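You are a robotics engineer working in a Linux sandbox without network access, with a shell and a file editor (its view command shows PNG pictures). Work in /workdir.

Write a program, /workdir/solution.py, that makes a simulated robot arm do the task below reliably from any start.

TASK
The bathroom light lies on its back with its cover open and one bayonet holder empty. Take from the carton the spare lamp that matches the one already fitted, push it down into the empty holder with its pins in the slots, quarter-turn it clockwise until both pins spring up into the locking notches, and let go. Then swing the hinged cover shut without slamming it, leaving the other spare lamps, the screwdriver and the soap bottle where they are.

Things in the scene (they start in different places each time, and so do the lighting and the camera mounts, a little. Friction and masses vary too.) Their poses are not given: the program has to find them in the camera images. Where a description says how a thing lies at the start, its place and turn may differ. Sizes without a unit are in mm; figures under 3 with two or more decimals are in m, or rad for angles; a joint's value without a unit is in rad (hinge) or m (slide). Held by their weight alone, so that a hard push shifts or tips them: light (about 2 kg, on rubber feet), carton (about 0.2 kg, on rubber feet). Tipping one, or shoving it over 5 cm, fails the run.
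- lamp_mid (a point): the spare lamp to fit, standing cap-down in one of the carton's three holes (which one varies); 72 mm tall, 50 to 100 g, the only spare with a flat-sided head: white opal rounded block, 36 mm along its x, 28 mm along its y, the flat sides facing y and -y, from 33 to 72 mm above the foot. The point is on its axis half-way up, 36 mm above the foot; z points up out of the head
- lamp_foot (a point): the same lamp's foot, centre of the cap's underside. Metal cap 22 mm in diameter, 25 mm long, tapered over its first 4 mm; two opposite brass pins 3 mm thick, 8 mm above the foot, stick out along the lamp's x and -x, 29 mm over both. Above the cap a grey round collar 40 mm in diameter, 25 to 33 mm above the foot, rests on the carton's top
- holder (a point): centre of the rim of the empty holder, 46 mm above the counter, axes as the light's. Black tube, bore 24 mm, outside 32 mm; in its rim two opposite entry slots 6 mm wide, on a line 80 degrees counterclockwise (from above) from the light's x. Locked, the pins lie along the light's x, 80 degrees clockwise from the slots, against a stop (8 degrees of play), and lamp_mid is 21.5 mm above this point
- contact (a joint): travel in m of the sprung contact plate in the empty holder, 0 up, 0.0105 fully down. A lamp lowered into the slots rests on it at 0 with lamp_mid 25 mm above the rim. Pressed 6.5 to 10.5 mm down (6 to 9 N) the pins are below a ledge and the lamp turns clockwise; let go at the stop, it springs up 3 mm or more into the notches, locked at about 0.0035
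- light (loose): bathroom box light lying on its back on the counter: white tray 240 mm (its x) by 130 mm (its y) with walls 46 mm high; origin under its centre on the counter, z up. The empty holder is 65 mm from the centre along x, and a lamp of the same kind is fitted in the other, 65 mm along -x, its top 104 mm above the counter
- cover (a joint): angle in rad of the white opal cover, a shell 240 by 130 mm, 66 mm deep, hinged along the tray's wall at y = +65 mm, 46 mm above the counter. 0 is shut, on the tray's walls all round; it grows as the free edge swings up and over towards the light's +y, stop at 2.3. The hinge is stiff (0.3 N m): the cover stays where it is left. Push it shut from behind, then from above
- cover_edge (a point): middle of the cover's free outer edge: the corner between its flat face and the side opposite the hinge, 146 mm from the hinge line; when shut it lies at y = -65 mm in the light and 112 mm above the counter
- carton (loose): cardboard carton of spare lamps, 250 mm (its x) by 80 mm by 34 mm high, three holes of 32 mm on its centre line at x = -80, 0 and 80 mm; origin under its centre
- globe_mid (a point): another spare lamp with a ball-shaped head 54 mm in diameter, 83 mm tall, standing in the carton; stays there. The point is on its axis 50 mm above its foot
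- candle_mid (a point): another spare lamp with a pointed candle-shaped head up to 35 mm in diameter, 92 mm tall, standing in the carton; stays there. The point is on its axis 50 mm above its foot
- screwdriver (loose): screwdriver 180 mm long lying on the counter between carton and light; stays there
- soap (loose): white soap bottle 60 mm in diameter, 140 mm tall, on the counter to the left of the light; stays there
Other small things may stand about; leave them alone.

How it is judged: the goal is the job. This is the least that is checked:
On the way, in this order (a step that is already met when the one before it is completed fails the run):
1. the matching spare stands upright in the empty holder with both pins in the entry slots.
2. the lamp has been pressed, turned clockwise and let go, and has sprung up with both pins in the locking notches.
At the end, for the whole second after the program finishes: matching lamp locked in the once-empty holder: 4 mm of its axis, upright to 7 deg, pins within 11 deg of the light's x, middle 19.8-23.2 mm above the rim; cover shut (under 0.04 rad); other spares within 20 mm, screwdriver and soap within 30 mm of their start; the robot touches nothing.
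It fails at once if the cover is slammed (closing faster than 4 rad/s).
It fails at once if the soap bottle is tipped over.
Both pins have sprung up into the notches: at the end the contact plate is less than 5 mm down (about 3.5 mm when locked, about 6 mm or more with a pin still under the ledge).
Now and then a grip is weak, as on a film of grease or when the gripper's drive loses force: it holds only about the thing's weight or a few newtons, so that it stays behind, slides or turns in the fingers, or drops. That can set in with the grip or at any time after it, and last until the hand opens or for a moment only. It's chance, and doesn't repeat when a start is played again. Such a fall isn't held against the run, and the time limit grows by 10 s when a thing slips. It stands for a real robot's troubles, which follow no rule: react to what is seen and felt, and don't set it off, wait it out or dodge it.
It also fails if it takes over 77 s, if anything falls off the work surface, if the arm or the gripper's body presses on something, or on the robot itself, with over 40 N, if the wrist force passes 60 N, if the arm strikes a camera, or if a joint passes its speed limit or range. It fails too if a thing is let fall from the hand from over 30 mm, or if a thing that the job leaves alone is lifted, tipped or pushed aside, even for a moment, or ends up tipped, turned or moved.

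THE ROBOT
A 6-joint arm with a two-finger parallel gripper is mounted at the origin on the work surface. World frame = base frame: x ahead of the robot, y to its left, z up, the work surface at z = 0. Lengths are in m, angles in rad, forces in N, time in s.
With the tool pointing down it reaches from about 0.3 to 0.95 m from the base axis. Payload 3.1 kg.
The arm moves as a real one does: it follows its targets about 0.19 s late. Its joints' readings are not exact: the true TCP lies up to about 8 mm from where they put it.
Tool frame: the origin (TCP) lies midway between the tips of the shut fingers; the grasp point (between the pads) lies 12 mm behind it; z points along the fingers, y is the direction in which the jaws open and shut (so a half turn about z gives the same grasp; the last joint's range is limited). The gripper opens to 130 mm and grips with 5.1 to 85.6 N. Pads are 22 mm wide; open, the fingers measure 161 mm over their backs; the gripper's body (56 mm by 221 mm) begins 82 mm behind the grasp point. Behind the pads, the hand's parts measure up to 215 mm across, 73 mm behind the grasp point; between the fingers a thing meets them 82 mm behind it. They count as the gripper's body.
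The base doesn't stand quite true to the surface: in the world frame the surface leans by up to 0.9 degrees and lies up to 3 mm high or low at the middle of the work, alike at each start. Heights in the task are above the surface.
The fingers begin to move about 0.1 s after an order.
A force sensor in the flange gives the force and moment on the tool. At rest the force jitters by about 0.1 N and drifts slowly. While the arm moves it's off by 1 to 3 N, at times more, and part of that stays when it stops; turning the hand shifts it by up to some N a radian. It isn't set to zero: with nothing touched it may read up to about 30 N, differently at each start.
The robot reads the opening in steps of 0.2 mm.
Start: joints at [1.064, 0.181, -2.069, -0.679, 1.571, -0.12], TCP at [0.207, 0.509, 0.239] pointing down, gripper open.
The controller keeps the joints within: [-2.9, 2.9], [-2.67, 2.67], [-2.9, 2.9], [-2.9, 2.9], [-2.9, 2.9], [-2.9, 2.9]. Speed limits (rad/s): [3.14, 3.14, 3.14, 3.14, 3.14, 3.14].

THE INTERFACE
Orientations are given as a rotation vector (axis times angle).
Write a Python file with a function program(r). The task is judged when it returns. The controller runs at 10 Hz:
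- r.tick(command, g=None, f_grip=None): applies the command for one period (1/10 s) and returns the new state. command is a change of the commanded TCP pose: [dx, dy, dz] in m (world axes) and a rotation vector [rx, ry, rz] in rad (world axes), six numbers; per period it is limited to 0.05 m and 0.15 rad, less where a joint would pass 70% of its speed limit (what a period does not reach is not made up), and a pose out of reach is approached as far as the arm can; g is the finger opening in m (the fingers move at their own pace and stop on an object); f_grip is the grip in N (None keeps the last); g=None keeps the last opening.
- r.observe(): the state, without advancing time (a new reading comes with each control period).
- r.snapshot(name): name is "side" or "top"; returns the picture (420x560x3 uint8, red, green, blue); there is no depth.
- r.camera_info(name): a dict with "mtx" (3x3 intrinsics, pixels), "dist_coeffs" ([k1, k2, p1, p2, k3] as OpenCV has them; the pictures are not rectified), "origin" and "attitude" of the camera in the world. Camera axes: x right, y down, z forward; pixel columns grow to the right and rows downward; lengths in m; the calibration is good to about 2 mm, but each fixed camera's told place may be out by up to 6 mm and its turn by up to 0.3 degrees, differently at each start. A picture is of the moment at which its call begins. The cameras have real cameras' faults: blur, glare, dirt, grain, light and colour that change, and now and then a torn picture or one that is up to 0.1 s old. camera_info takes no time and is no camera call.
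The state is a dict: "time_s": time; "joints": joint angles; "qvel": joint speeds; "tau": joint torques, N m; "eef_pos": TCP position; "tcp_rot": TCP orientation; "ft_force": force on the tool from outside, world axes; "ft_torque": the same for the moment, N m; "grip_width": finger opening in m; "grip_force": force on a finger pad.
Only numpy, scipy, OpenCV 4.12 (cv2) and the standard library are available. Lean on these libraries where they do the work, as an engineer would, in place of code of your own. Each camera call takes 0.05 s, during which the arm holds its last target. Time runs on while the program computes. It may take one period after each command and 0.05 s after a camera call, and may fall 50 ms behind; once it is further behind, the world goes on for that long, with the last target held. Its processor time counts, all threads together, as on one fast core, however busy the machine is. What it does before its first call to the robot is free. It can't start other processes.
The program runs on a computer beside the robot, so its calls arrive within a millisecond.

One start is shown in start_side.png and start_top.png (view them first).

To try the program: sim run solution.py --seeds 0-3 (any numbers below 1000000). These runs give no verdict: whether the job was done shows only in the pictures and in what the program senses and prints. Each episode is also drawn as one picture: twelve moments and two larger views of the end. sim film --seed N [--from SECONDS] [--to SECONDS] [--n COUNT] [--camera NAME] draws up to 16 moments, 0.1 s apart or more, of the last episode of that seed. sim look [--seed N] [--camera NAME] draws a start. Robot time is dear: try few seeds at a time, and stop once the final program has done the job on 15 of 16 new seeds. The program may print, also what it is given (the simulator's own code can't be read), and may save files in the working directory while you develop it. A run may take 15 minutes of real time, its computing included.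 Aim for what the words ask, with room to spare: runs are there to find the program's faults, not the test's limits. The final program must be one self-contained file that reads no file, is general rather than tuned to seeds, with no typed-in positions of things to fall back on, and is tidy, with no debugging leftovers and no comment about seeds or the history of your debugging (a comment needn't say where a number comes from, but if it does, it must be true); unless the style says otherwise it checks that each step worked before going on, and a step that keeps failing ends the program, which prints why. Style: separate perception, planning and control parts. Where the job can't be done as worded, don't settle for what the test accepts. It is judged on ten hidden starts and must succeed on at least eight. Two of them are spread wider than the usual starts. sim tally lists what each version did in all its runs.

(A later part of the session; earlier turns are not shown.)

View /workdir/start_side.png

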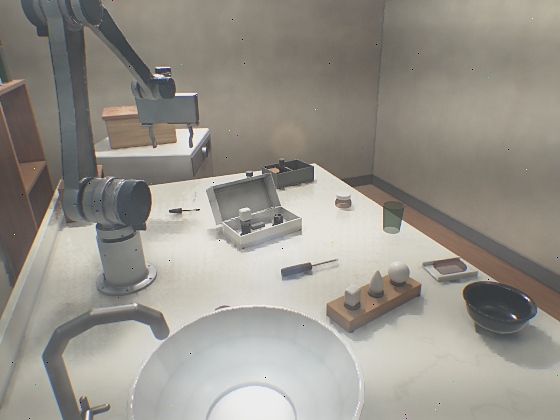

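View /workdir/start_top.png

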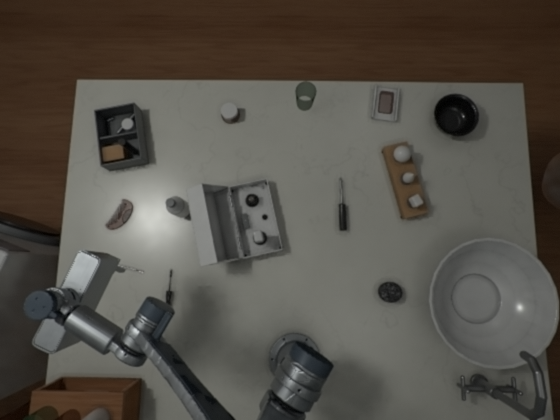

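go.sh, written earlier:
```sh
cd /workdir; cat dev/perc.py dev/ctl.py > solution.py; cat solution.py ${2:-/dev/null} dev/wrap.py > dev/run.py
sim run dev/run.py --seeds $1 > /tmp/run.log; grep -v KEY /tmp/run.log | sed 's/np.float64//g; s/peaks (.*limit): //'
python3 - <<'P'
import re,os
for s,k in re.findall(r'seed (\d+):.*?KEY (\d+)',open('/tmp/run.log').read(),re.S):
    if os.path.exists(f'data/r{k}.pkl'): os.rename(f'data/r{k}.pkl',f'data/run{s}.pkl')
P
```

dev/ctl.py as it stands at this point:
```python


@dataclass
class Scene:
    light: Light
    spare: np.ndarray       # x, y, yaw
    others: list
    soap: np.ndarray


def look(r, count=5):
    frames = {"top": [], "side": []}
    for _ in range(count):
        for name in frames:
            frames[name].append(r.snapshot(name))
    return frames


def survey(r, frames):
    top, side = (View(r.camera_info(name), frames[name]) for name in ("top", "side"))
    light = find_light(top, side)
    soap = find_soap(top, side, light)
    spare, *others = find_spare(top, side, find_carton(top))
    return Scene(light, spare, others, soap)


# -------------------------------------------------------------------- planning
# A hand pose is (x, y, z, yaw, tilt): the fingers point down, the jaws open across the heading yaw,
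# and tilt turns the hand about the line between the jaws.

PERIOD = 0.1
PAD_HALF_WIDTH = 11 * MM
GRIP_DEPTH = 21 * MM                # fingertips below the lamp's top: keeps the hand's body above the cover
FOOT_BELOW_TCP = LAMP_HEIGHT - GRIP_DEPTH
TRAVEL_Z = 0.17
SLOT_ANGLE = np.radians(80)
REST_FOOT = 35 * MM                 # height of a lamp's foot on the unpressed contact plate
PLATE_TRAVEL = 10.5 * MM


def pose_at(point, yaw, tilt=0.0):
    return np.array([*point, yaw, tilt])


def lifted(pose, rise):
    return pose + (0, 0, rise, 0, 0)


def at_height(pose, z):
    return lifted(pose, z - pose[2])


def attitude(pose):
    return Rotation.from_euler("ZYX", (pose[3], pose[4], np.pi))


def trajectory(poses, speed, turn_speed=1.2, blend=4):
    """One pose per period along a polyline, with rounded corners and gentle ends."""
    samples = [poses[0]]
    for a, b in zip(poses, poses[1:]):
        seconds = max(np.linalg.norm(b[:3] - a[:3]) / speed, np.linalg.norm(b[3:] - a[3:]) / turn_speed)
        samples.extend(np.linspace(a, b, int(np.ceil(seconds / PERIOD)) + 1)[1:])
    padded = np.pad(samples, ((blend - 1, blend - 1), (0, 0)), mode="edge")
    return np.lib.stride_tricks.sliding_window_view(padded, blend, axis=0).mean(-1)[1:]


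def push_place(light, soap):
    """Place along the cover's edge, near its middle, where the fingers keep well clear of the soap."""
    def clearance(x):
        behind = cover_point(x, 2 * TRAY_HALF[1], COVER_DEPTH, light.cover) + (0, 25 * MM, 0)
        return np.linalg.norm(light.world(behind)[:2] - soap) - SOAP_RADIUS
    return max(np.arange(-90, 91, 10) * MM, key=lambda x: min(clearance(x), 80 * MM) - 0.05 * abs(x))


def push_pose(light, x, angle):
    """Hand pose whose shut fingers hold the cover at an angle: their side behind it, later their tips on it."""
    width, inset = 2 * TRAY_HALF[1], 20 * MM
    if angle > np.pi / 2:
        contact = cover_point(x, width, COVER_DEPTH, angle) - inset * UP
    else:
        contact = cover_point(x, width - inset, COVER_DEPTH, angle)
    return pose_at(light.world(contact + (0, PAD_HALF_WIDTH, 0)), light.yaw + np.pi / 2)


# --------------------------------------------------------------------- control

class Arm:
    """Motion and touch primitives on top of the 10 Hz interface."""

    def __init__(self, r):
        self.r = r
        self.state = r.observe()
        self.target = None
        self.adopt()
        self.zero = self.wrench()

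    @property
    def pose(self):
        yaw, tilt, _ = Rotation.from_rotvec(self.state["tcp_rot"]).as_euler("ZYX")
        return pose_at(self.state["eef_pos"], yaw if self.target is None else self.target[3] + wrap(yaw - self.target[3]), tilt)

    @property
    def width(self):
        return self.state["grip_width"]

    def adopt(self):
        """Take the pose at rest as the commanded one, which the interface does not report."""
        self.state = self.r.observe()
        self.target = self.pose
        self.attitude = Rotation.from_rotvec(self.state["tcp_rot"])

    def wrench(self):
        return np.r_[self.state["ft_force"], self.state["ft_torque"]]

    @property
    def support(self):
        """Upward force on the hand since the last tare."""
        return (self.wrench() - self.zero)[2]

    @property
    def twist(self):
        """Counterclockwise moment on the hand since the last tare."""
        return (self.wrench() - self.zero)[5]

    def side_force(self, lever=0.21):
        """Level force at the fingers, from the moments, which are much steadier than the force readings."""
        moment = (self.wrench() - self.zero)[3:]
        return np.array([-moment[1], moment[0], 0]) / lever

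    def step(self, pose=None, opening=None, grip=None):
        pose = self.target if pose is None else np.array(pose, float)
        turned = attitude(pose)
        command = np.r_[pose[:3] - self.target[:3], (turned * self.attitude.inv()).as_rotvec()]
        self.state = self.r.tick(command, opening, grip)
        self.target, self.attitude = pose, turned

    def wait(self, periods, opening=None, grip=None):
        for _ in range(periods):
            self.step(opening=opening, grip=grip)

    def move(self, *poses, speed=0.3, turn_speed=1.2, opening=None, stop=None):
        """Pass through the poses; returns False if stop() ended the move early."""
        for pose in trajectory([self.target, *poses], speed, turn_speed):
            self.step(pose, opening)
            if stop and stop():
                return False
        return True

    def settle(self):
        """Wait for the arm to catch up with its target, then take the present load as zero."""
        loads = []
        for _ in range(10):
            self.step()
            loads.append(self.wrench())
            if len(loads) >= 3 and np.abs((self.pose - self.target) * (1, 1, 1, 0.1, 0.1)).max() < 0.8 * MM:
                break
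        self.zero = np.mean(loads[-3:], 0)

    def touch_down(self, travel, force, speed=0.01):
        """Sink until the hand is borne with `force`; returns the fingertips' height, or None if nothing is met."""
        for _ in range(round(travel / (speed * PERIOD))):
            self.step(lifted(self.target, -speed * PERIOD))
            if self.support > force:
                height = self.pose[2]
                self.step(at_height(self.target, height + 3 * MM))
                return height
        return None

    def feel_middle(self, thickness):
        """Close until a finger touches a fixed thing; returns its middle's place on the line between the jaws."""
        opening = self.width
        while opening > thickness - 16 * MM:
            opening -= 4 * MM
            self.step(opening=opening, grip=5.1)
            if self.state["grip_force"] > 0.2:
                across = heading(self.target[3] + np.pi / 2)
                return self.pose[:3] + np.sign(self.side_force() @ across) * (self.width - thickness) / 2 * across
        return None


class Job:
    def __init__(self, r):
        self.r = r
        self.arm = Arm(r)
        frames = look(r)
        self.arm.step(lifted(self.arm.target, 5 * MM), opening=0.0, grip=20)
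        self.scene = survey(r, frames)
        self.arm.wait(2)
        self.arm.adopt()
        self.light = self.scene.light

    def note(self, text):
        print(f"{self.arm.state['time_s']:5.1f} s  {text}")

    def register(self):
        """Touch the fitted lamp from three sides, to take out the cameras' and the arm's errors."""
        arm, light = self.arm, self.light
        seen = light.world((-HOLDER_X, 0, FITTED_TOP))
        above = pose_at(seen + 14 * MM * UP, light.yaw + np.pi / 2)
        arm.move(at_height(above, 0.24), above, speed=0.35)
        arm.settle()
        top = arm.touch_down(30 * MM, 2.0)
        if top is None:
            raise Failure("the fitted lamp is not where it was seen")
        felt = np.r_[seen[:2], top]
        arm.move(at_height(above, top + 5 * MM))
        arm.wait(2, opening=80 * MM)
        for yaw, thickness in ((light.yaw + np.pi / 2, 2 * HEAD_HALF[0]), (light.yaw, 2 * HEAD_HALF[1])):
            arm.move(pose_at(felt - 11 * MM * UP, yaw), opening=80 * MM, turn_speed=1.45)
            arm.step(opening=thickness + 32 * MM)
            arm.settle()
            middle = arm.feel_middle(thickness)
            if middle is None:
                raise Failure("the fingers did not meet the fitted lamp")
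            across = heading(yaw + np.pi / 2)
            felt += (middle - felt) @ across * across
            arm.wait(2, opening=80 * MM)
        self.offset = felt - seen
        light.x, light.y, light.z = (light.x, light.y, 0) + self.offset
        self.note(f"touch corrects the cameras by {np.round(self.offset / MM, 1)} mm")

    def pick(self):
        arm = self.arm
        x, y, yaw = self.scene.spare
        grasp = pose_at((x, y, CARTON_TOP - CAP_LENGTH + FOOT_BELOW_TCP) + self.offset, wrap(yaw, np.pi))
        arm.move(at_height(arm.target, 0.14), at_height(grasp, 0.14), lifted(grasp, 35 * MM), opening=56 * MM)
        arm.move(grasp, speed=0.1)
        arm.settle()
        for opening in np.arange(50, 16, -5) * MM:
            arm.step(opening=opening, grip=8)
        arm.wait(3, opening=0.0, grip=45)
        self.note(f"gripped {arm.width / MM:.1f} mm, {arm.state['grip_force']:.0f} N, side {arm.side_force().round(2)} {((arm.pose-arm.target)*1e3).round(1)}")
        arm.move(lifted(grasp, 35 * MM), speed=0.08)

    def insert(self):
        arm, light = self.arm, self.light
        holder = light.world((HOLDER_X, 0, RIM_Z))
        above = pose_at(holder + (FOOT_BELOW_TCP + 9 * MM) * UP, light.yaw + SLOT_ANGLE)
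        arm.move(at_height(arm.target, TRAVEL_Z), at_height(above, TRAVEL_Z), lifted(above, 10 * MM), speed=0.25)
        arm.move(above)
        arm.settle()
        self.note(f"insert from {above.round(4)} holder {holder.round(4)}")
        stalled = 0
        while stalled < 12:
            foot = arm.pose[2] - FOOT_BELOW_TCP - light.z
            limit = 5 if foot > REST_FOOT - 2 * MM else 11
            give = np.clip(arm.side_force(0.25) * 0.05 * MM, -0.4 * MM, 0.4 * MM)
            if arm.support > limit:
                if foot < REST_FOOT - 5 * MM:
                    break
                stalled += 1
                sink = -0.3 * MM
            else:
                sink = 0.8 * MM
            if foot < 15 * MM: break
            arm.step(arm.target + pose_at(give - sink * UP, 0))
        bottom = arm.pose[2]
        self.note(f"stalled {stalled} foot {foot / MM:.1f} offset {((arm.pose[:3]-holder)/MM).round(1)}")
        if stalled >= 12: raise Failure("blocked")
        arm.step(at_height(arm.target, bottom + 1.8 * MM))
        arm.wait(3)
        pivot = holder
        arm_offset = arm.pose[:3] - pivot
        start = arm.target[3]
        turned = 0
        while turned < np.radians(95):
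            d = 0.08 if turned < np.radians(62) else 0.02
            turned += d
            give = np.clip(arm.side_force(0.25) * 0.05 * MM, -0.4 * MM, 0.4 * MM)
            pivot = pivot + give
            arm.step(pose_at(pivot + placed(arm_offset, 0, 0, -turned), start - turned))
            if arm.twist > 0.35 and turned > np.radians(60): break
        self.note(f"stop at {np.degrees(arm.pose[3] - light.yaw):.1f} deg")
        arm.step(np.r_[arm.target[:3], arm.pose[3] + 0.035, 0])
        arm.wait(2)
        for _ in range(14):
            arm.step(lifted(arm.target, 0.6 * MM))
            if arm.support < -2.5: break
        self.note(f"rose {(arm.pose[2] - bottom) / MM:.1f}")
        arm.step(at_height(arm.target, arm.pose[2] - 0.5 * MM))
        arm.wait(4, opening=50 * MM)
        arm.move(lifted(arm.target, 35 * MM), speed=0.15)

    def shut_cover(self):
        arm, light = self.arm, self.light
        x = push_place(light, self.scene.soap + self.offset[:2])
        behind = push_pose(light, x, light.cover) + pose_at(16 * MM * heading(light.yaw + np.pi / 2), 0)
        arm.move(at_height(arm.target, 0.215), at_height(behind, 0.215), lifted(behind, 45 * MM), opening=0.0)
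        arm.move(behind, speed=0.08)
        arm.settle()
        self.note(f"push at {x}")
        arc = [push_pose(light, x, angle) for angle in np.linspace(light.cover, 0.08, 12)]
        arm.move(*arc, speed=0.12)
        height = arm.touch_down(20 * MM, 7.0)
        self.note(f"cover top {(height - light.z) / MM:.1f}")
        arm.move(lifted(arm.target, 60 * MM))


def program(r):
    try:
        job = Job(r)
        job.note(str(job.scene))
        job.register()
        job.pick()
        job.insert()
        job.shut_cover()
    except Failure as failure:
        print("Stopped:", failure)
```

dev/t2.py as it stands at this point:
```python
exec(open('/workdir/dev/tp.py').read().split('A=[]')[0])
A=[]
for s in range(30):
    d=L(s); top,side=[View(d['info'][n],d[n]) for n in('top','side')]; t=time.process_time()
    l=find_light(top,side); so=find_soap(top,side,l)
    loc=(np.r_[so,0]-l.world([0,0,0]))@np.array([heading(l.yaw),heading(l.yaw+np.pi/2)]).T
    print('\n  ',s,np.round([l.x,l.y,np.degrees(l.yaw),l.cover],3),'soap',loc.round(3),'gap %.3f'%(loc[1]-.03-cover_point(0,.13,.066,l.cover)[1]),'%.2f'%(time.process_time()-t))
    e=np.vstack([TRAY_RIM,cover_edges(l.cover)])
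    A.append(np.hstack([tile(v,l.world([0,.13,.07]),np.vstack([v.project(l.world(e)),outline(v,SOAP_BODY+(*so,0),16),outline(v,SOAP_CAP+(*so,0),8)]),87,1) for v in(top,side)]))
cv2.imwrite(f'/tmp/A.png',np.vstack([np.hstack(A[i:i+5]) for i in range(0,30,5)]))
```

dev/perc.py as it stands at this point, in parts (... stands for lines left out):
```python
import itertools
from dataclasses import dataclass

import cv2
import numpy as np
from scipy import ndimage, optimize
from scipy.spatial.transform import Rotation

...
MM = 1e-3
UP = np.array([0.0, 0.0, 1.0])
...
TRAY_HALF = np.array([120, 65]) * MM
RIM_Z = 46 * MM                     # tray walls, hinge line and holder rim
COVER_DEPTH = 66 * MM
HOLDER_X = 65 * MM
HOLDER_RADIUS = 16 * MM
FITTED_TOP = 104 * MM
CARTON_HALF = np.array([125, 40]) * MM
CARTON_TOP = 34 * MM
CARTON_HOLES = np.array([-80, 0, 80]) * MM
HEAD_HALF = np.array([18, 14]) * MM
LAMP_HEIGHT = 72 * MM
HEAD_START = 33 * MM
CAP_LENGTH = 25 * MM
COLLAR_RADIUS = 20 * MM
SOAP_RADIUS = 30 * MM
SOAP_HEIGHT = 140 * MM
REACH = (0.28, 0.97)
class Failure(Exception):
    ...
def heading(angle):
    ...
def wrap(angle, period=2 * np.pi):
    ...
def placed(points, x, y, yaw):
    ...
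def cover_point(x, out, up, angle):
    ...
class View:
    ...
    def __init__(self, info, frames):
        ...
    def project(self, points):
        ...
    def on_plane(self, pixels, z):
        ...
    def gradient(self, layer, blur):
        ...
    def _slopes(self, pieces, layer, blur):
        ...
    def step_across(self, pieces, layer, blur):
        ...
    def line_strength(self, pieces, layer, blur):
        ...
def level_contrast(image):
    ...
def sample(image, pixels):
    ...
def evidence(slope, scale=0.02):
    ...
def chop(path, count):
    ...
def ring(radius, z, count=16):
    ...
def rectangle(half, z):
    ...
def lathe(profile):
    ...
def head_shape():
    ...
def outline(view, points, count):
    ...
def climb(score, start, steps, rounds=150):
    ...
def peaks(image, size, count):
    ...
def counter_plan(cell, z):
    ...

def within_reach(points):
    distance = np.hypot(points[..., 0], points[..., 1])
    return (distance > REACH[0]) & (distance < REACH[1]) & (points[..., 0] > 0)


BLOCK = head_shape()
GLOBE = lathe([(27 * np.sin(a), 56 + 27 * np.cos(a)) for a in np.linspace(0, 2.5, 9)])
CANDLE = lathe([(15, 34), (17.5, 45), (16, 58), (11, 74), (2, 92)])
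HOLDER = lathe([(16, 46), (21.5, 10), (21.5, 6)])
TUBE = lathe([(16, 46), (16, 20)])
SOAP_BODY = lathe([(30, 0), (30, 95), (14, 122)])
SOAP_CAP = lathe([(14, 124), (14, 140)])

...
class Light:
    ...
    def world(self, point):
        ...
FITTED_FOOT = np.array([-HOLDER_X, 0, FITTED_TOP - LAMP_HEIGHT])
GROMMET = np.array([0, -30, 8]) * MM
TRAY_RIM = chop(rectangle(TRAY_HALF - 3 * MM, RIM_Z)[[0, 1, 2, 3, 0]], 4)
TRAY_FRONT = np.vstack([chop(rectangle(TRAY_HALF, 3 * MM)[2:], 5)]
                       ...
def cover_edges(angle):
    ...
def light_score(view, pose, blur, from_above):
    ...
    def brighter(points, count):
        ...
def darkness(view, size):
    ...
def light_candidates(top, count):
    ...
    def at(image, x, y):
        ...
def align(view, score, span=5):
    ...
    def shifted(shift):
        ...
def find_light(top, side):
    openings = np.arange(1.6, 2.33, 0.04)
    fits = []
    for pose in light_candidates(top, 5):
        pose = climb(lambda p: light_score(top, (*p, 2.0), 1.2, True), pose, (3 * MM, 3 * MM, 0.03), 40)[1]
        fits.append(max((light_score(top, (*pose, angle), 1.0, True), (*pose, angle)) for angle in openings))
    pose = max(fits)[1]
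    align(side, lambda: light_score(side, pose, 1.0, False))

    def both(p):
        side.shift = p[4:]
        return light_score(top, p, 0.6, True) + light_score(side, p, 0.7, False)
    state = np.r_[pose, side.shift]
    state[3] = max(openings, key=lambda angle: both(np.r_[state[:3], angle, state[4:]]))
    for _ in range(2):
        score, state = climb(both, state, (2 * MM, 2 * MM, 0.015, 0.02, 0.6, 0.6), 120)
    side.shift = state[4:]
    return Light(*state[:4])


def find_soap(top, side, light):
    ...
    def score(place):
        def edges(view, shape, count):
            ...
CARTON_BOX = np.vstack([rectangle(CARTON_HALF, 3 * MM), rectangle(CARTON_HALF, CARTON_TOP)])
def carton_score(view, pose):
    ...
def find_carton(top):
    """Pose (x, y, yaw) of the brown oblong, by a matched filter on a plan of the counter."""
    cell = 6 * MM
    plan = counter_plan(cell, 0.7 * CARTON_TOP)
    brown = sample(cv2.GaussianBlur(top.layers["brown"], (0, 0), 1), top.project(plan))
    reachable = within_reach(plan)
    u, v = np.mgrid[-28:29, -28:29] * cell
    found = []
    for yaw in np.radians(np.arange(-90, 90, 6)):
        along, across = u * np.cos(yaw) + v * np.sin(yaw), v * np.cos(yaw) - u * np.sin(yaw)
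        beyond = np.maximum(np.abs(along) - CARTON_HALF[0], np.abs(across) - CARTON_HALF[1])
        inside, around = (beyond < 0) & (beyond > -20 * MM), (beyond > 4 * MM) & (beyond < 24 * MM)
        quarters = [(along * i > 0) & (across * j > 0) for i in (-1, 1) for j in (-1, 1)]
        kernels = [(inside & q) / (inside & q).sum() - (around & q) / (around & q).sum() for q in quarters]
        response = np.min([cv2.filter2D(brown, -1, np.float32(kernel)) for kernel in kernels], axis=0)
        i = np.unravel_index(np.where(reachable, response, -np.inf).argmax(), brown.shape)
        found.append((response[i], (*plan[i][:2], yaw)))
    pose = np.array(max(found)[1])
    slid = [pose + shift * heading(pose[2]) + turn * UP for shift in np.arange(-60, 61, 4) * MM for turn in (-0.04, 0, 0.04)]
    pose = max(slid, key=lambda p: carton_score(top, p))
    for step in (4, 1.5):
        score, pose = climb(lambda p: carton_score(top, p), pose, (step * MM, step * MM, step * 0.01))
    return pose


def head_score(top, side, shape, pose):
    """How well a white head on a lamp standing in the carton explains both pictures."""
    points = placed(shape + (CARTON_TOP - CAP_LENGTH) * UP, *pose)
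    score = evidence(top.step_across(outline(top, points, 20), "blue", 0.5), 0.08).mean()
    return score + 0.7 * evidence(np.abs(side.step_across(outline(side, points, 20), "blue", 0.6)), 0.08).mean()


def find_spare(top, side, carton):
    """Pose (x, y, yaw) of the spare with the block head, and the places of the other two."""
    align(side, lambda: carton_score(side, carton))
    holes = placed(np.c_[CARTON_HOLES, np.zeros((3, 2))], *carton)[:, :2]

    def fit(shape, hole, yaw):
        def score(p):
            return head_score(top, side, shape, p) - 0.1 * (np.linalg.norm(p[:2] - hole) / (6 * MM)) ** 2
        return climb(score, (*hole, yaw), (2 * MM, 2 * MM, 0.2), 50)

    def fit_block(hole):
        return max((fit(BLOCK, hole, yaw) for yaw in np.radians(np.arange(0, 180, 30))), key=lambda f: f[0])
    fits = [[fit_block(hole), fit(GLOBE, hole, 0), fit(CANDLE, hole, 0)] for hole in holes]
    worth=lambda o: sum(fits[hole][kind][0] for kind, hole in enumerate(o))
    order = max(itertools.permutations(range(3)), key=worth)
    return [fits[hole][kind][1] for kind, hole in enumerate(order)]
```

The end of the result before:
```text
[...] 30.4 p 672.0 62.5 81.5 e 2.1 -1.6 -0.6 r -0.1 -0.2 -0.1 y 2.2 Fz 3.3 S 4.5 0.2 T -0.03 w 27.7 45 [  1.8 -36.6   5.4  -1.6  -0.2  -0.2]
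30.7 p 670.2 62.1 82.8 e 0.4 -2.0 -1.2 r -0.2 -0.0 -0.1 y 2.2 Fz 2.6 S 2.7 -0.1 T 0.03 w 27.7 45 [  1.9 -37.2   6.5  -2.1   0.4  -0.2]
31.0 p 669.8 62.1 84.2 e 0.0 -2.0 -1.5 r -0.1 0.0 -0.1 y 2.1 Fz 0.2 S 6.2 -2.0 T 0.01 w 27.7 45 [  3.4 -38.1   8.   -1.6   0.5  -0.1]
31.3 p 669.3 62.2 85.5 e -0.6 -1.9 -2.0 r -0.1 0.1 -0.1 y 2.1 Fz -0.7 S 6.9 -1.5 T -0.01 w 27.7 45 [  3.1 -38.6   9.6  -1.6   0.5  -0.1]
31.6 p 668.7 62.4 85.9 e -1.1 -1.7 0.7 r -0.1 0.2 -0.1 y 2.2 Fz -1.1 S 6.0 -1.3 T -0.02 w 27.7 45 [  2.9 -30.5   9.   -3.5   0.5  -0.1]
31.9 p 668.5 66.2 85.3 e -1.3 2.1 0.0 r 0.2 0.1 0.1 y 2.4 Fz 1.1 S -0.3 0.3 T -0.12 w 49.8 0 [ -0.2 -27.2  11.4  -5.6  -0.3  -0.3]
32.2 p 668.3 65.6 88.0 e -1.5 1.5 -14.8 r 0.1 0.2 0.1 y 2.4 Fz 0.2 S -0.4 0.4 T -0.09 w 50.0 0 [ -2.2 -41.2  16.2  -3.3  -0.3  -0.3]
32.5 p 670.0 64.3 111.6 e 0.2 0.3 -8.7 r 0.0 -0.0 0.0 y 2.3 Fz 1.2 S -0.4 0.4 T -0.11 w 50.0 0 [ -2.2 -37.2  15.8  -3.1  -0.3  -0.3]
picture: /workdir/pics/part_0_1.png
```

```bash
cd /workdir; python3 - <<'E'
s=open('dev/ctl.py').read()
a=s.index('    def register'); b=s.index('    def shut_cover')
s=s[:a]+'''    def holder(self, rise=0.0):
        return self.light.world((HOLDER_X, 0, RIM_Z + rise))

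    def register(self):
        """Touch the holder's rim and two sides of the fitted lamp, to take out the cameras' and the arm's errors."""
        arm, light = self.arm, self.light
        above = pose_at(self.holder(14 * MM), light.yaw + np.pi / 2)
        arm.move(at_height(above, 0.24), above, speed=0.35)
        arm.settle()
        rim = arm.touch_down(30 * MM, 2.0)
        if rim is None:
            raise Failure("the holder is not where it was seen")
        light.z = rim - RIM_Z
        seen = light.world((-HOLDER_X, 0, FITTED_TOP))
        felt = seen.copy()
        arm.move(at_height(above, seen[2] + 20 * MM), pose_at(seen + 20 * MM * UP, above[3]), opening=80 * MM)
        for yaw, thickness in ((light.yaw + np.pi / 2, 2 * HEAD_HALF[0]), (light.yaw, 2 * HEAD_HALF[1])):
            arm.move(pose_at(felt - 11 * MM * UP, yaw), opening=80 * MM, turn_speed=1.45)
            arm.step(opening=thickness + 32 * MM)
            arm.settle()
            middle = arm.feel_middle(thickness)
            if middle is None:
                raise Failure("the fingers did not meet the fitted lamp")
            across = heading(yaw + np.pi / 2)
            felt += (middle - felt) @ across * across
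            arm.wait(2, opening=80 * MM)
        self.offset = felt - seen + light.z * UP
        light.x, light.y = (light.x, light.y) + self.offset[:2]
        self.note(f"touch corrects the cameras by {np.round(self.offset / MM, 1)} mm")

    def grip(self):
        arm = self.arm
        arm.settle()
        for opening in np.arange(arm.width, 18 * MM, -6 * MM):
            arm.step(opening=opening, grip=8)
        arm.wait(3, opening=0.0, grip=45)
        self.note(f"gripped {arm.width / MM:.1f} mm, {arm.state['grip_force']:.0f} N, side {arm.side_force().round(2)} {((arm.pose-arm.target)*1e3).round(1)}")

    def pick(self):
        arm = self.arm
        x, y, yaw = self.scene.spare
        grasp = pose_at((x, y, CARTON_TOP - CAP_LENGTH + FOOT_BELOW_TCP) + self.offset, wrap(yaw, np.pi))
        arm.move(at_height(arm.target, 0.14), at_height(grasp, 0.14), lifted(grasp, 35 * MM), opening=56 * MM)
        arm.move(grasp, speed=0.1)
        self.grip()
        arm.move(lifted(grasp, 35 * MM), speed=0.08)

    def foot(self):
        return self.arm.pose[2] - FOOT_BELOW_TCP - self.light.z

    def give(self):
        return np.clip(self.arm.side_force(0.25) * 0.05 * MM, -0.4 * MM, 0.4 * MM)

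    def insert(self):
        arm, light = self.arm, self.light
        holder = self.holder()
        above = pose_at(holder + (FOOT_BELOW_TCP + 7 * MM) * UP, light.yaw + SLOT_ANGLE)
        arm.move(at_height(arm.target, TRAVEL_Z), at_height(above, TRAVEL_Z), lifted(above, 10 * MM), speed=0.25)
        arm.move(above)
        arm.settle()
        if arm.width < 0.02: raise Failure("lost")
        stalled = 0
        while stalled < 12:
            foot = self.foot()
            limit = 5 if foot > REST_FOOT + 4 * MM else 12
            if arm.support > limit:
                if foot < REST_FOOT - 3 * MM:
                    break
                stalled += 1
                sink = -0.3 * MM
            else:
                sink = 0.8 * MM
            if foot < 15 * MM: break
            arm.step(arm.target + pose_at(self.give() - sink * UP, 0))
        bottom = arm.pose[2]
        self.note(f"stalled {stalled} foot {foot / MM:.1f} offset {placed((arm.pose[:3]-holder)/MM,0,0,-above[3]).round(1)} w {arm.width:.4f}")
        if stalled >= 12: raise Failure("blocked")
        arm.step(at_height(arm.target, bottom + 1.5 * MM))
        arm.wait(2)
        self.note(f"support {arm.support:.1f}")
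        for pose in trajectory([arm.target, np.r_[arm.target[:3], light.yaw - np.radians(3), 0]], 1, 0.8):
            lever = arm.pose[:3] - holder
            turn = pose[3] - arm.target[3]
            arm.step(arm.target + pose_at(placed(lever, 0, 0, turn) - lever + self.give(), turn))
        for _ in range(3):
            arm.step(arm.target + pose_at(self.give(), 0))
        self.note(f"turned {np.degrees(arm.pose[3] - light.yaw):.1f} deg, support {arm.support:.1f} twist {arm.twist:.2f} offset {placed((arm.pose[:3]-holder)/MM,0,0,-arm.pose[3]).round(1)}")
        arm.wait(3, opening=50 * MM)
        over = pose_at(self.holder(65 * MM), arm.target[3])
        arm.move(over, speed=0.15)
        arm.wait(2, opening=0.0)
        arm.move(lifted(over, -4 * MM))
        arm.settle()
        top = arm.touch_down(12 * MM, 1.5, 0.005)
        self.note(f"top {(top - holder[2]) / MM:.1f}")
        arm.move(over)
        if MAP:
            arm.wait(3, opening=50 * MM)
            arm.move(lifted(over, -27 * MM)); self.grip()
            for d, n in ((0.01, 28), (-0.01, 50), (0.01, 22)):
                for _ in range(n):
                    if arm.twist * d < -0.004: break
                    arm.step(arm.target + pose_at(self.give(), d))
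                    print(f"{np.degrees(arm.pose[3] - light.yaw):.1f}:{arm.twist:.2f}", end=' ')
            print()
            arm.wait(3, opening=50 * MM); arm.move(over)

'''+s[b:]
s=s.replace("class Job:","MAP = False\nclass Job:").replace("        job.note(str(job.scene))\n","")
open('dev/ctl.py','w').write(s)
E
echo "MAP=True" > /tmp/map.py; bash dev/go.sh 2 /tmp/map.py; bash dev/go.sh 3-7
python3 - <<'E'
import sys,pickle; sys.path.insert(0,'/workdir/dev')
from perc import *
d=pickle.load(open('/workdir/data/c0.pkl','rb')); top,side=[View(d['info'][n],d[n]) for n in('top','side')]
g=top.rgb.mean(2).astype(np.uint8); c=cv2.HoughCircles(g,cv2.HOUGH_GRADIENT,1,50,param1=50,param2=15,minRadius=55,maxRadius=75)[0][0]; print(c)
a=np.linspace(0,6.28,60)
for z in(.10,.12,.14,.16):
    P=top.on_plane(np.c_[c[0]+c[2]*np.cos(a),c[1]+c[2]*np.sin(a)],z); print(z,P.mean(0).round(3),side.project(P)[:,1].min().round(1),'observed',140+289/1.867)
E
```

```text
seed 2: ran (53.31 s, 1.51 s of it while the program computed)
  {'wrist_N': 19.63, 'joint_speed': 0.46}
  printed:
     12.6 s  touch corrects the cameras by [-9.4  2.8  1. ] mm
     17.2 s  gripped 27.7 mm, 45 N, side [-0.08 -0.01  0.  ] [ 0.  -0.   0.  -0.2 -0. ]
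     25.0 s  stalled 0 foot 30.4 offset [-0.2 -1.7 35.4] w 0.0277
     25.3 s  support 7.0
     27.8 s  turned -2.4 deg, support 8.0 twist 0.07 offset [-1.1  1.5 35.8]
     30.6 s  top 57.8
     33.0 s  gripped 27.9 mm, 45 N, side [-0.76 -0.19  0.  ] [ 0.1 -0.   0.1 -0.1 -0.4]
    -3.0:-0.00 -2.8:-0.02 -2.3:-0.01 -1.8:-0.02 -1.2:-0.01 -0.6:0.01 -0.1:-0.02 0.5:-0.00 1.1:-0.01 1.7:0.00 2.2:-0.01 2.8:-0.02 3.4:0.01 4.0:-0.00 4.5:0.01 5.1:-0.03 5.7:-0.00 6.3:-0.00 6.8:0.00 7.4:-0.01 8.0:-0.01 8.4:-0.02 9.0:-0.05 9.6:-0.06 10.2:-0.08 10.8:-0.10 11.4:-0.14 12.0:-0.17 12.5:-0.20 12.6:-0.19 12.3:-0.17 11.8:-0.14 11.2:-0.10 10.7:-0.09 10.1:-0.08 9.5:-0.04 8.9:-0.02 8.4:-0.02 7.8:-0.00 7.2:0.00 6.7:0.00 6.1:-0.00 5.5:-0.00 4.9:-0.01 4.4:0.01 3.8:0.00 3.2:0.02 2.6:0.02 2.1:0.01 1.5:-0.00 0.9:0.01 0.3:-0.00 -0.2:0.03 -0.8:0.02 -1.4:0.01 -2.0:0.00 -2.5:0.01 -3.1:-0.01 -3.7:0.00 -4.3:0.01 -4.8:0.02 -5.4:-0.00 -6.0:0.01 -6.5:0.02 -7.0:0.04 -7.5:0.03 -8.2:0.03 -8.8:0.04 -9.4:0.06 -10.0:0.07 -10.6:0.08 -11.1:0.09 -11.7:0.14 -12.3:0.15 -12.8:0.15 -13.4:0.18 -14.0:0.21 -14.6:0.22 -15.1:0.23 -15.1:0.22 -14.9:0.16 -14.4:0.09 -13.8:0.07 -13.3:0.07 -12.7:0.06 -12.1:0.07 -11.5:0.04 -10.9:0.04 -10.3:0.03 -9.8:0.02 -9.2:0.03 -8.7:0.02 -8.1:-0.00 -7.5:0.02 -6.9:0.01 -6.4:0.00 -5.8:0.02 -5.2:-0.01 -4.6:-0.01 -4.0:-0.02 
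     47.3 s  push at 0.04
     51.5 s  cover top 111.7
seed 2 drawn, picture: /workdir/pics/film_33_2.png
1 run
seed 3: ran (40.15 s, 1.55 s of it while the program computed)
  {'wrist_N': 18.23, 'joint_speed': 0.46}
  printed:
     13.3 s  touch corrects the cameras by [-1.8  7.4 -0.5] mm
     17.1 s  gripped 27.7 mm, 45 N, side [ 0.01 -0.03  0.  ] [ 0.  -0.1  0.  -0.1 -0.2]
     24.6 s  stalled 0 foot 28.2 offset [ 0.1 -0.9 33.2] w 0.0277
     24.9 s  support 8.3
     27.4 s  turned -2.7 deg, support 7.5 twist 0.04 offset [-0.1  0.1 33.6]
     30.2 s  top 58.2
     34.2 s  push at 0.0
     38.4 s  cover top 112.7
seed 4: ran (39.52 s, 1.52 s of it while the program computed)
  {'wrist_N': 24.52, 'joint_speed': 0.46}
  printed:
     13.1 s  touch corrects the cameras by [6.  6.1 0.2] mm
     16.6 s  gripped 28.1 mm, 44 N, side [-0.81  0.29  0.  ] [-0.4 -0.9  0.  -0.   1.3]
     23.8 s  stalled 0 foot 27.4 offset [-0.   0.4 32.4] w 0.0281
     24.1 s  support 8.4
     26.6 s  turned -2.7 deg, support 8.2 twist 0.07 offset [-2.3  0.7 32.8]
     29.6 s  top 57.9
     33.5 s  push at 0.0
     37.7 s  cover top 111.5
seed 5: ran (41.43 s, 1.52 s of it while the program computed)
  {'wrist_N': 17.49, 'joint_speed': 0.46}
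  printed:
     13.2 s  touch corrects the cameras by [-0.5  7.   0.6] mm
     17.1 s  gripped 27.7 mm, 45 N, side [-0.16  0.05  0.  ] [-0.2 -0.4  0.   0.  -0.2]
     24.9 s  stalled 0 foot 28.4 offset [-2.2 -0.3 33.4] w 0.0277
     25.2 s  support 6.4
     27.7 s  turned -2.4 deg, support 6.6 twist -0.48 offset [-4.   1.2 34.8]
     30.6 s  top 58.2
     34.6 s  push at 0.0
     39.6 s  cover top 111.8
seed 6: ran (40.35 s, 1.55 s of it while the program computed)
  {'wrist_N': 16.73, 'joint_speed': 0.46}
  printed:
     12.8 s  touch corrects the cameras by [0.6 7.1 0.1] mm
     16.9 s  gripped 27.9 mm, 44 N, side [0.23 0.06 0.  ] [ 0.1 -0.   0.   0.1 -0.2]
     24.1 s  stalled 0 foot 27.4 offset [ 0.1 -0.4 32.4] w 0.0279
     24.4 s  support 7.3
     26.9 s  turned -2.7 deg, support 7.6 twist -0.48 offset [-0.7  0.6 32.9]
     29.6 s  top 58.1
     33.6 s  push at -0.07
     38.5 s  cover top 112.4
seed 7: ran (40.47 s, 1.47 s of it while the program computed)
  {'wrist_N': 16.51, 'joint_speed': 0.46}
  printed:
     13.0 s  touch corrects the cameras by [-1.2  5.5  1.2] mm
     16.8 s  gripped 28.1 mm, 44 N, side [-0.28  0.06  0.  ] [ 0.  -0.1  0.  -0.1 -0.1]
     24.1 s  stalled 0 foot 27.8 offset [ 0.7 -0.8 32.8] w 0.0281
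     24.4 s  support 8.0
     26.9 s  turned -2.7 deg, support 7.7 twist -0.15 offset [-0.4  0.2 33.2]
     29.8 s  top 57.9
     33.8 s  push at 0.0
     38.7 s  cover top 112.5
seed 3 drawn, picture: /workdir/pics/film_38_3.png
seed 4 drawn, picture: /workdir/pics/film_38_4.png
seed 5 drawn, picture: /workdir/pics/film_38_5.png
seed 6 drawn, picture: /workdir/pics/film_38_6.png
seed 7 drawn, picture: /workdir/pics/film_38_7.png
5 run
[493.5 298.5  68.9]
0.1 [ 0.213 -0.603  0.1  ] 298.8 observed 294.7937868237815
0.12 [ 0.214 -0.592  0.12 ] 288.8 observed 294.7937868237815
0.14 [ 0.216 -0.58   0.14 ] 278.7 observed 294.7937868237815
0.16 [ 0.217 -0.569  0.16 ] 268.7 observed 294.7937868237815
```

```bash
cd /workdir; python3 - <<'E'
s=open('dev/perc.py').read()
s=s.replace("    side.shift = state[4:]\n    return Light(*state[:4])","""    side.shift = state[4:]
    if score < 170:
        raise Failure("the light cannot be made out in the pictures")
    return Light(*state[:4])""")
a=s.index('def find_spare')
s=s[:a]+'''def fit_head(top, side, shape, place, yaws=(0,)):
    """Score and pose (x, y, yaw) of a head on a lamp that stands in the carton near a place."""
    def score(pose):
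        return head_score(top, side, shape, pose) - 0.1 * (np.linalg.norm(pose[:2] - place) / (6 * MM)) ** 2
    return max((climb(score, (*place, yaw), (2 * MM, 2 * MM, 0.2), 50) for yaw in yaws), key=lambda fit: fit[0])


def find_spare(top, side, carton):
    """Pose (x, y, yaw) of the spare with the block head, from the best way to share three heads among three holes."""
    align(side, lambda: carton_score(side, carton))
    holes = placed(np.c_[CARTON_HOLES, np.zeros((3, 2))], *carton)[:, :2]
    blocks = [fit_head(top, side, BLOCK, hole, BLOCK_TURNS) for hole in holes]
    globes, candles = ([fit_head(top, side, shape, hole)[0] for hole in holes] for shape in (GLOBE, CANDLE))
    worth = np.full(3, -np.inf)
    for block, globe, candle in itertools.permutations(range(3)):
        worth[block] = max(worth[block], blocks[block][0] + globes[globe] + candles[candle])
    if np.diff(np.sort(worth))[-1] < 0.1:
        raise Failure("the matching spare cannot be told from the others")
    return blocks[worth.argmax()][1]
'''
s=s.replace("GLOBE = lathe","BLOCK_TURNS = np.radians(np.arange(0, 180, 30))\nGLOBE = lathe")
s=s.replace("        score, pose = climb(lambda p: carton_score(top, p), pose, (step * MM, step * MM, step * 0.01))","        pose = climb(lambda p: carton_score(top, p), pose, (step * MM, step * MM, step * 0.01))[1]")
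open('dev/perc.py','w').write(s)

s=open('dev/ctl.py').read()
s=s.replace("    others: list\n","")
a=s.index('def look'); b=s.index('# ------')
s=s[:a]+'''def take_pictures(r, count=5):
    """Several frames from each camera, to outvote grain, flicker and torn pictures."""
    frames = [[r.snapshot(name) for name in CAMERAS] for _ in range(count)]
    return [(r.camera_info(name), pictures) for name, pictures in zip(CAMERAS, zip(*frames))]


def survey(pictures):
    top, side = (View(*camera) for camera in pictures)
    light = find_light(top, side)
    soap = find_soap(top, side, light)
    return Scene(light, find_spare(top, side, find_carton(top)), soap)


'''+s[b:]
s=s.replace("GRIP_DEPTH = 21","GRIP_DEPTH = 22").replace("TRAVEL_Z = 0.17","TRAVEL_Z = 0.175")
a=s.index('    def feel_middle')
s=s[:a]+'''    def feel_middle(self, thickness):
        """Close until a finger touches a fixed thing; returns its middle's place on the line between the jaws."""
        for opening in np.arange(self.width, thickness - 20 * MM, -5 * MM)[1:]:
            self.step(opening=opening, grip=LEAST_GRIP)
            if self.state["grip_force"] > 0.2:
                across = heading(self.target[3] + np.pi / 2)
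                return self.pose[:3] + np.sign(self.side_force() @ across) * (self.width - thickness) / 2 * across
        return None

    def close(self):
        """Close softly, so that a loose thing lines up with the pads, and then grip."""
        self.settle()
        for opening in np.arange(self.width, 18 * MM, -6 * MM)[1:]:
            self.step(opening=opening, grip=8)
        self.wait(4, opening=0.0, grip=FULL_GRIP)

    def comply(self, sink=0.0, turn=0.0, pivot=None):
        """One period of sinking and turning about a vertical axis, giving way to side forces on the lamp's cap."""
        shift = np.clip(self.side_force(0.25) * 0.05 * MM, -0.4 * MM, 0.4 * MM) - sink * UP
        if pivot is not None:
            lever = self.pose[:3] - pivot
            shift += placed(lever, 0, 0, turn) - lever
        self.step(self.target + pose_at(shift, turn))


class Dropped(Exception):
    """The lamp is no longer between the fingers."""


class Job:
    """The steps of the task, each with its check."""

    def __init__(self, r):
        self.r = r
        self.arm = Arm(r)
        self.scene = self.light = self.offset = None

    def run(self):
        self.look()
        self.register()
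        self.fetch()
        self.lock()
        self.shut_cover()

    def note(self, text):
        print(f"{self.arm.state['time_s']:5.1f} s  {text}")

    def holder(self, rise=0.0):
        return self.light.world((HOLDER_X, 0, RIM_Z + rise))

    def foot(self):
        """Height of the held lamp's foot above the counter, if it sits in the fingers as planned."""
        return self.arm.pose[2] - FOOT_BELOW_TCP - self.light.z

    def empty_handed(self):
        return self.arm.width < 20 * MM

    def holds_flats(self):
        return abs(self.arm.width - 2 * HEAD_HALF[1]) < 1.5 * MM

    def look(self):
        arm = self.arm
        for tries_left in (2, 1, 0):
            pictures = take_pictures(self.r)
            arm.step(lifted(arm.target, 3 * MM), opening=0.0, grip=20)
            try:
                self.scene = survey(pictures)
                break
            except Failure:
                if not tries_left:
                    raise
        arm.wait(3)
        arm.adopt()

    def register(self):
        """Touch the holder's rim and two sides of the fitted lamp, to take out the cameras' and the arm's errors."""
        arm = self.arm
        light = self.light = replace(self.scene.light)
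        above = pose_at(self.holder(14 * MM), light.yaw + np.pi / 2)
        arm.move(at_height(above, CLEAR_Z), above, speed=0.35)
        arm.settle()
        rim = arm.touch_down(30 * MM, 2.0)
        if rim is None:
            raise Failure("the holder is not where it was seen")
        light.z = rim - RIM_Z
        seen = light.world((-HOLDER_X, 0, FITTED_TOP))
        felt, wide = seen.copy(), 76 * MM
        arm.move(at_height(above, seen[2] + 25 * MM), pose_at(seen + 25 * MM * UP, above[3]))
        for yaw, thickness in ((light.yaw + np.pi / 2, 2 * HEAD_HALF[0]), (light.yaw, 2 * HEAD_HALF[1])):
            arm.wait(2, opening=wide)
            arm.move(pose_at(felt - 11 * MM * UP, yaw), turn_speed=1.45)
            arm.settle()
            middle = arm.feel_middle(thickness)
            if middle is None:
                raise Failure("the fingers did not meet the fitted lamp")
            across = heading(yaw + np.pi / 2)
            felt += (middle - felt) @ across * across
        arm.wait(2, opening=wide)
        self.offset = felt - seen + light.z * UP
        light.x, light.y = (light.x, light.y) + self.offset[:2]
        self.note(f"touch corrects the cameras by {np.round(self.offset / MM, 1)} mm")

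    def fetch(self):
        """Bring the spare from the carton into the holder's slots."""
        spare = self.scene.spare
        for _ in range(3):
            try:
                self.pick(spare)
                self.carry()
                self.enter()
                return
            except Dropped:
                raise Failure("dropped")
        raise Failure("the lamp keeps dropping from the fingers")

    def pick(self, spare):
        """Take the lamp standing at (x, y, yaw) by its flat sides and draw it out of the carton."""
        arm = self.arm
        grasp = pose_at((*spare[:2], CARTON_TOP - CAP_LENGTH + FOOT_BELOW_TCP) + self.offset, wrap(spare[2], np.pi))
        arm.move(at_height(arm.target, 0.14), at_height(grasp, 0.14), lifted(grasp, 35 * MM), opening=OPEN)
        for _ in range(4):
            arm.move(grasp, speed=0.1)
            arm.close()
            if self.holds_flats() and arm.state["grip_force"] > FULL_GRIP / 2:
                if arm.move(lifted(grasp, 30 * MM), speed=0.06, stop=self.empty_handed):
                    self.note("lamp taken")
                    return
                self.note("the lamp stayed behind")
            else:
                self.note(f"poor grip: {arm.width / MM:.1f} mm, {arm.state['grip_force']:.0f} N")
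                if abs(arm.width - 2 * HEAD_HALF[0]) < 2 * MM:
                    grasp[3] = wrap(grasp[3] + np.pi / 2, np.pi)
            arm.wait(3, opening=OPEN)
            arm.move(at_height(arm.target, grasp[2] + 35 * MM), lifted(grasp, 35 * MM))
        raise Failure("the spare cannot be drawn out of the carton")

    def carry(self):
        arm = self.arm
        above = pose_at(self.holder(FOOT_BELOW_TCP + 28 * MM), self.light.yaw + SLOT_ANGLE)
        if not arm.move(at_height(arm.target, TRAVEL_Z), at_height(above, TRAVEL_Z), above, speed=0.25,
                        stop=self.empty_handed):
            raise Dropped

    def enter(self):
        """Lower the cap into the holder; if it lands on the rim, try again a little to the side."""
        arm = self.arm
        centre = arm.target.copy()
        for along, across in SEARCH:
            arm.move(at_height(centre + pose_at(placed((along, across, 0), 0, 0, centre[3]), 0), arm.target[2]))
            arm.settle()
            if self.sink_in():
                self.note(f"lamp in the slots {placed((arm.pose[:3]-self.holder())/MM,0,0,-centre[3]).round(1)}")
                return
            self.note(f"the cap stands on the rim {self.foot():.4f}")
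            arm.move(at_height(arm.target, max(arm.pose[2], self.holder()[2] + FOOT_BELOW_TCP) + 5 * MM))
        raise Failure("the lamp does not go into the holder")

    def sink_in(self):
        """Sink until the contact plate's spring is felt (True), or the lamp stays stuck on something hard (False)."""
        arm = self.arm
        wiggle = list(WIGGLE)
        unloaded = arm.pose[2]
        while wiggle:
            if self.empty_handed():
                raise Dropped
            if arm.support < 2.5:
                unloaded = arm.pose[2]
            if unloaded - arm.pose[2] > 3.5 * MM or self.foot() < REST_FOOT - 5 * MM:
                return True
            if arm.support > 7:
                arm.comply(-0.3 * MM, wiggle.pop(0))
            else:
                clear = arm.target[2] - FOOT_BELOW_TCP > self.holder(12 * MM)[2] and arm.support < 1.5
                arm.comply(2.5 * MM if clear else 0.8 * MM)
        return False

    def lock(self):
        """Press, turn and let go until the lamp has sprung up into the notches."""
        arm = self.arm
        for attempt in range(5):
            if attempt:
                self.regrip()
            if not (self.press() and self.turn()):
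                self.note("the lamp slipped in the fingers")
                continue
            top = self.let_go()
            self.note(f"lamp's top {top / MM:.1f} mm above the rim")
            if abs(top - LOCKED_TOP) < 1.5 * MM:
                return
        raise Failure("the lamp does not lock")

    def press(self):
        """Press the plate home, ease off a little, and check that its spring still bears on the hand."""
        arm = self.arm
        while arm.support < 12:
            if self.foot() < REST_FOOT - PLATE_TRAVEL - 5 * MM:
                return False
            arm.comply(0.8 * MM)
        self.note(f"foot {self.foot():.4f}")
        arm.step(at_height(arm.target, arm.pose[2] + 1.5 * MM))
        arm.wait(2)
        return arm.support > 4

    def turn(self):
        """Turn clockwise to the notches; stops if the lamp jams or twists the fingers apart."""
        arm = self.arm
        end = np.r_[arm.target[:3], self.light.yaw + LOCK_ANGLE, 0]
        twists = [arm.twist] * 3
        for yaw in np.r_[trajectory([arm.target, end], 1, 0.8)[:, 3], [end[3]] * 3]:
            arm.comply(turn=yaw - arm.target[3], pivot=self.holder())
            twists.append(arm.twist)
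            if not self.holds_flats() or twists[-1] - twists[-4] > 0.3:
                arm.step(np.r_[arm.target[:3], arm.pose[3] + 0.1, 0])
                return False
        return True

    def let_go(self):
        """Open the hand and feel how far the lamp's top stands above the rim."""
        arm = self.arm
        over = pose_at(self.holder(68 * MM), arm.target[3])
        arm.wait(3, opening=OPEN)
        arm.move(over, speed=0.15)
        arm.wait(2, opening=0.0, grip=20)
        arm.move(lifted(over, -5 * MM))
        arm.settle()
        top = arm.touch_down(14 * MM, 1.5, 0.006)
        arm.move(over)
        if top is None:
            raise Failure("the lamp is no longer in the holder")
        return top - self.holder()[2]

    def regrip(self):
        """Take a fresh grip on the lamp that stands in the holder."""
        arm = self.arm
        arm.wait(4, opening=OPEN)
        arm.move(pose_at(self.holder(REST_FOOT - RIM_Z - 3 * MM + FOOT_BELOW_TCP), arm.target[3]), speed=0.1)
        arm.close()
        if self.empty_handed():
            raise Failure("the lamp is no longer in the holder")

    def shut_cover(self):
        arm, light = self.arm, self.light
        start = min(max(light.cover + 0.08, 2.05), COVER_STOP)
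        x = push_place(light, start, self.scene.soap + self.offset[:2])
        behind = push_pose(light, x, start) + pose_at(12 * MM * heading(light.yaw + np.pi / 2), 0)
        arm.move(at_height(arm.target, CLEAR_Z), at_height(behind, CLEAR_Z), lifted(behind, 45 * MM), opening=0.0)
        arm.move(behind, speed=0.08)
        arm.settle()
        arc = [push_pose(light, x, angle) for angle in np.linspace(start, 0.08, 12)]
        if arm.move(*arc, speed=0.12, stop=lambda: np.hypot(arm.support, np.linalg.norm(arm.side_force())) > 25):
            for force in (7, 12, 18):
                top = arm.touch_down(25 * MM, force)
                if top is not None and abs(top - light.z - RIM_Z - COVER_DEPTH) < 3 * MM:
                    arm.move(lifted(arm.target, 60 * MM))
                    self.note(f"cover shut {top-light.z:.4f}")
                    return
        arm.move(lifted(arm.pose, 60 * MM))
        raise Failure("the cover does not shut")


def program(r):
    try:
        Job(r).run()
    except Failure as failure:
        print("Stopped:", failure)
'''
s=s.replace('''def push_place(light, soap):''','''def push_place(light, angle, soap):''').replace("COVER_DEPTH, light.cover) + (0, 25","COVER_DEPTH, angle) + (0, 25")
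s=s.replace('''PLATE_TRAVEL = 10.5 * MM
''','''PLATE_TRAVEL = 10.5 * MM
LOCK_ANGLE = np.radians(-3)         # within the notches' play, on the stop's side
LOCKED_TOP = 57.5 * MM              # above the rim; 55 mm or less under the ledge, 61 mm in the slots
COVER_STOP = 2.3
CLEAR_Z = 0.22                      # fingertips pass over the open cover
OPEN = 56 * MM
LEAST_GRIP, FULL_GRIP = 5.1, 45.0
SEARCH = np.array([(0, 0), (4, 0), (-4, 0), (0, 3.5), (0, -3.5), (8, 0), (-8, 0),
                   (4, 3.5), (-4, 3.5), (4, -3.5), (-4, -3.5)]) * MM        # along and across the pins
WIGGLE = np.radians([0, 0, 3, 3, -3, -3, -3, -3, 3, 3])
''')
s=s.replace("@dataclass\nclass Scene",'CAMERAS = ("top", "side")\n\n\n@dataclass\nclass Scene')
open('dev/ctl.py','w').write(s)
E
sed -i 's/^from dataclasses import dataclass$/from dataclasses import dataclass, replace/' dev/perc.py
bash dev/go.sh 8-15 | grep -v drawn
```

```text
seed 8: ran (42.8 s, 1.5 s of it while the program computed)
  {'wrist_N': 24.36, 'joint_speed': 0.46}
  printed:
     13.0 s  touch corrects the cameras by [-2.6  7.4  1.2] mm
     18.1 s  lamp taken
     24.9 s  lamp in the slots [-2.1 -1.2 41.6]
     26.0 s  foot 0.0300
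     32.3 s  lamp's top 57.9 mm above the rim
     41.5 s  cover shut 0.1115
seed 9: ran (43.48 s, 1.38 s of it while the program computed)
  {'wrist_N': 18.81, 'joint_speed': 0.46}
  printed:
     13.1 s  touch corrects the cameras by [-6.8  3.6  1.3] mm
     17.9 s  lamp taken
     24.9 s  lamp in the slots [ 0.1 -0.7 38.1]
     26.6 s  foot 0.0226
     33.0 s  lamp's top 57.5 mm above the rim
     42.2 s  cover shut 0.1113
seed 10: ran (49.41 s, 1.41 s of it while the program computed)
  {'wrist_N': 17.67, 'joint_speed': 0.46}
  printed:
     13.3 s  touch corrects the cameras by [-0.1  7.3  0.5] mm
     18.4 s  lamp taken
     24.8 s  the cap stands on the rim 0.0513
     27.9 s  the cap stands on the rim 0.0515
     31.9 s  lamp in the slots [-4.  -0.4 39.2]
     32.8 s  foot 0.0298
     39.1 s  lamp's top 58.0 mm above the rim
     48.1 s  cover shut 0.1118
seed 11: ran (41.86 s, 1.36 s of it while the program computed)
  {'wrist_N': 21.75, 'joint_speed': 0.46}
  printed:
     13.2 s  touch corrects the cameras by [4.3 4.4 0.6] mm
     18.1 s  lamp taken
     25.1 s  lamp in the slots [-0.   0.6 39.4]
     26.0 s  foot 0.0293
     32.3 s  lamp's top 58.0 mm above the rim
     40.6 s  cover shut 0.1118
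seed 12: ran (41.56 s, 1.26 s of it while the program computed)
  {'wrist_N': 20.88, 'joint_speed': 0.46}
  printed:
     13.4 s  touch corrects the cameras by [-0.5  2.  -0.5] mm
     18.2 s  lamp taken
     24.9 s  lamp in the slots [-1.2  0.6 38.6]
     25.8 s  foot 0.0279
     31.9 s  lamp's top 58.3 mm above the rim
     40.3 s  cover shut 0.1127
seed 13: ran (41.88 s, 1.48 s of it while the program computed)
  {'wrist_N': 24.02, 'joint_speed': 0.46}
  printed:
     13.5 s  touch corrects the cameras by [-5.8  1.6  0.2] mm
     17.9 s  lamp taken
     24.6 s  lamp in the slots [ 0.2 -0.7 33.5]
     25.2 s  foot 0.0258
     31.5 s  lamp's top 57.8 mm above the rim
     40.6 s  cover shut 0.1115
seed 14: ran (42.31 s, 1.41 s of it while the program computed)
  {'wrist_N': 21.22, 'joint_speed': 0.46}
  printed:
     13.7 s  touch corrects the cameras by [ 1.3 -1.8 -0.6] mm
     18.3 s  lamp taken
     25.6 s  lamp in the slots [ 0.1 -0.2 35. ]
     26.4 s  foot 0.0259
     32.6 s  lamp's top 57.8 mm above the rim
     41.0 s  cover shut 0.1120
seed 15: ran (43.1 s, 1.4 s of it while the program computed)
  {'wrist_N': 21.38, 'joint_speed': 0.46}
  printed:
     13.1 s  touch corrects the cameras by [-0.6  0.2  1.3] mm
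     18.5 s  lamp taken
     25.6 s  lamp in the slots [-1.7  0.4 40.3]
     26.5 s  foot 0.0297
     32.8 s  lamp's top 57.9 mm above the rim
     41.8 s  cover shut 0.1117
8 run
```

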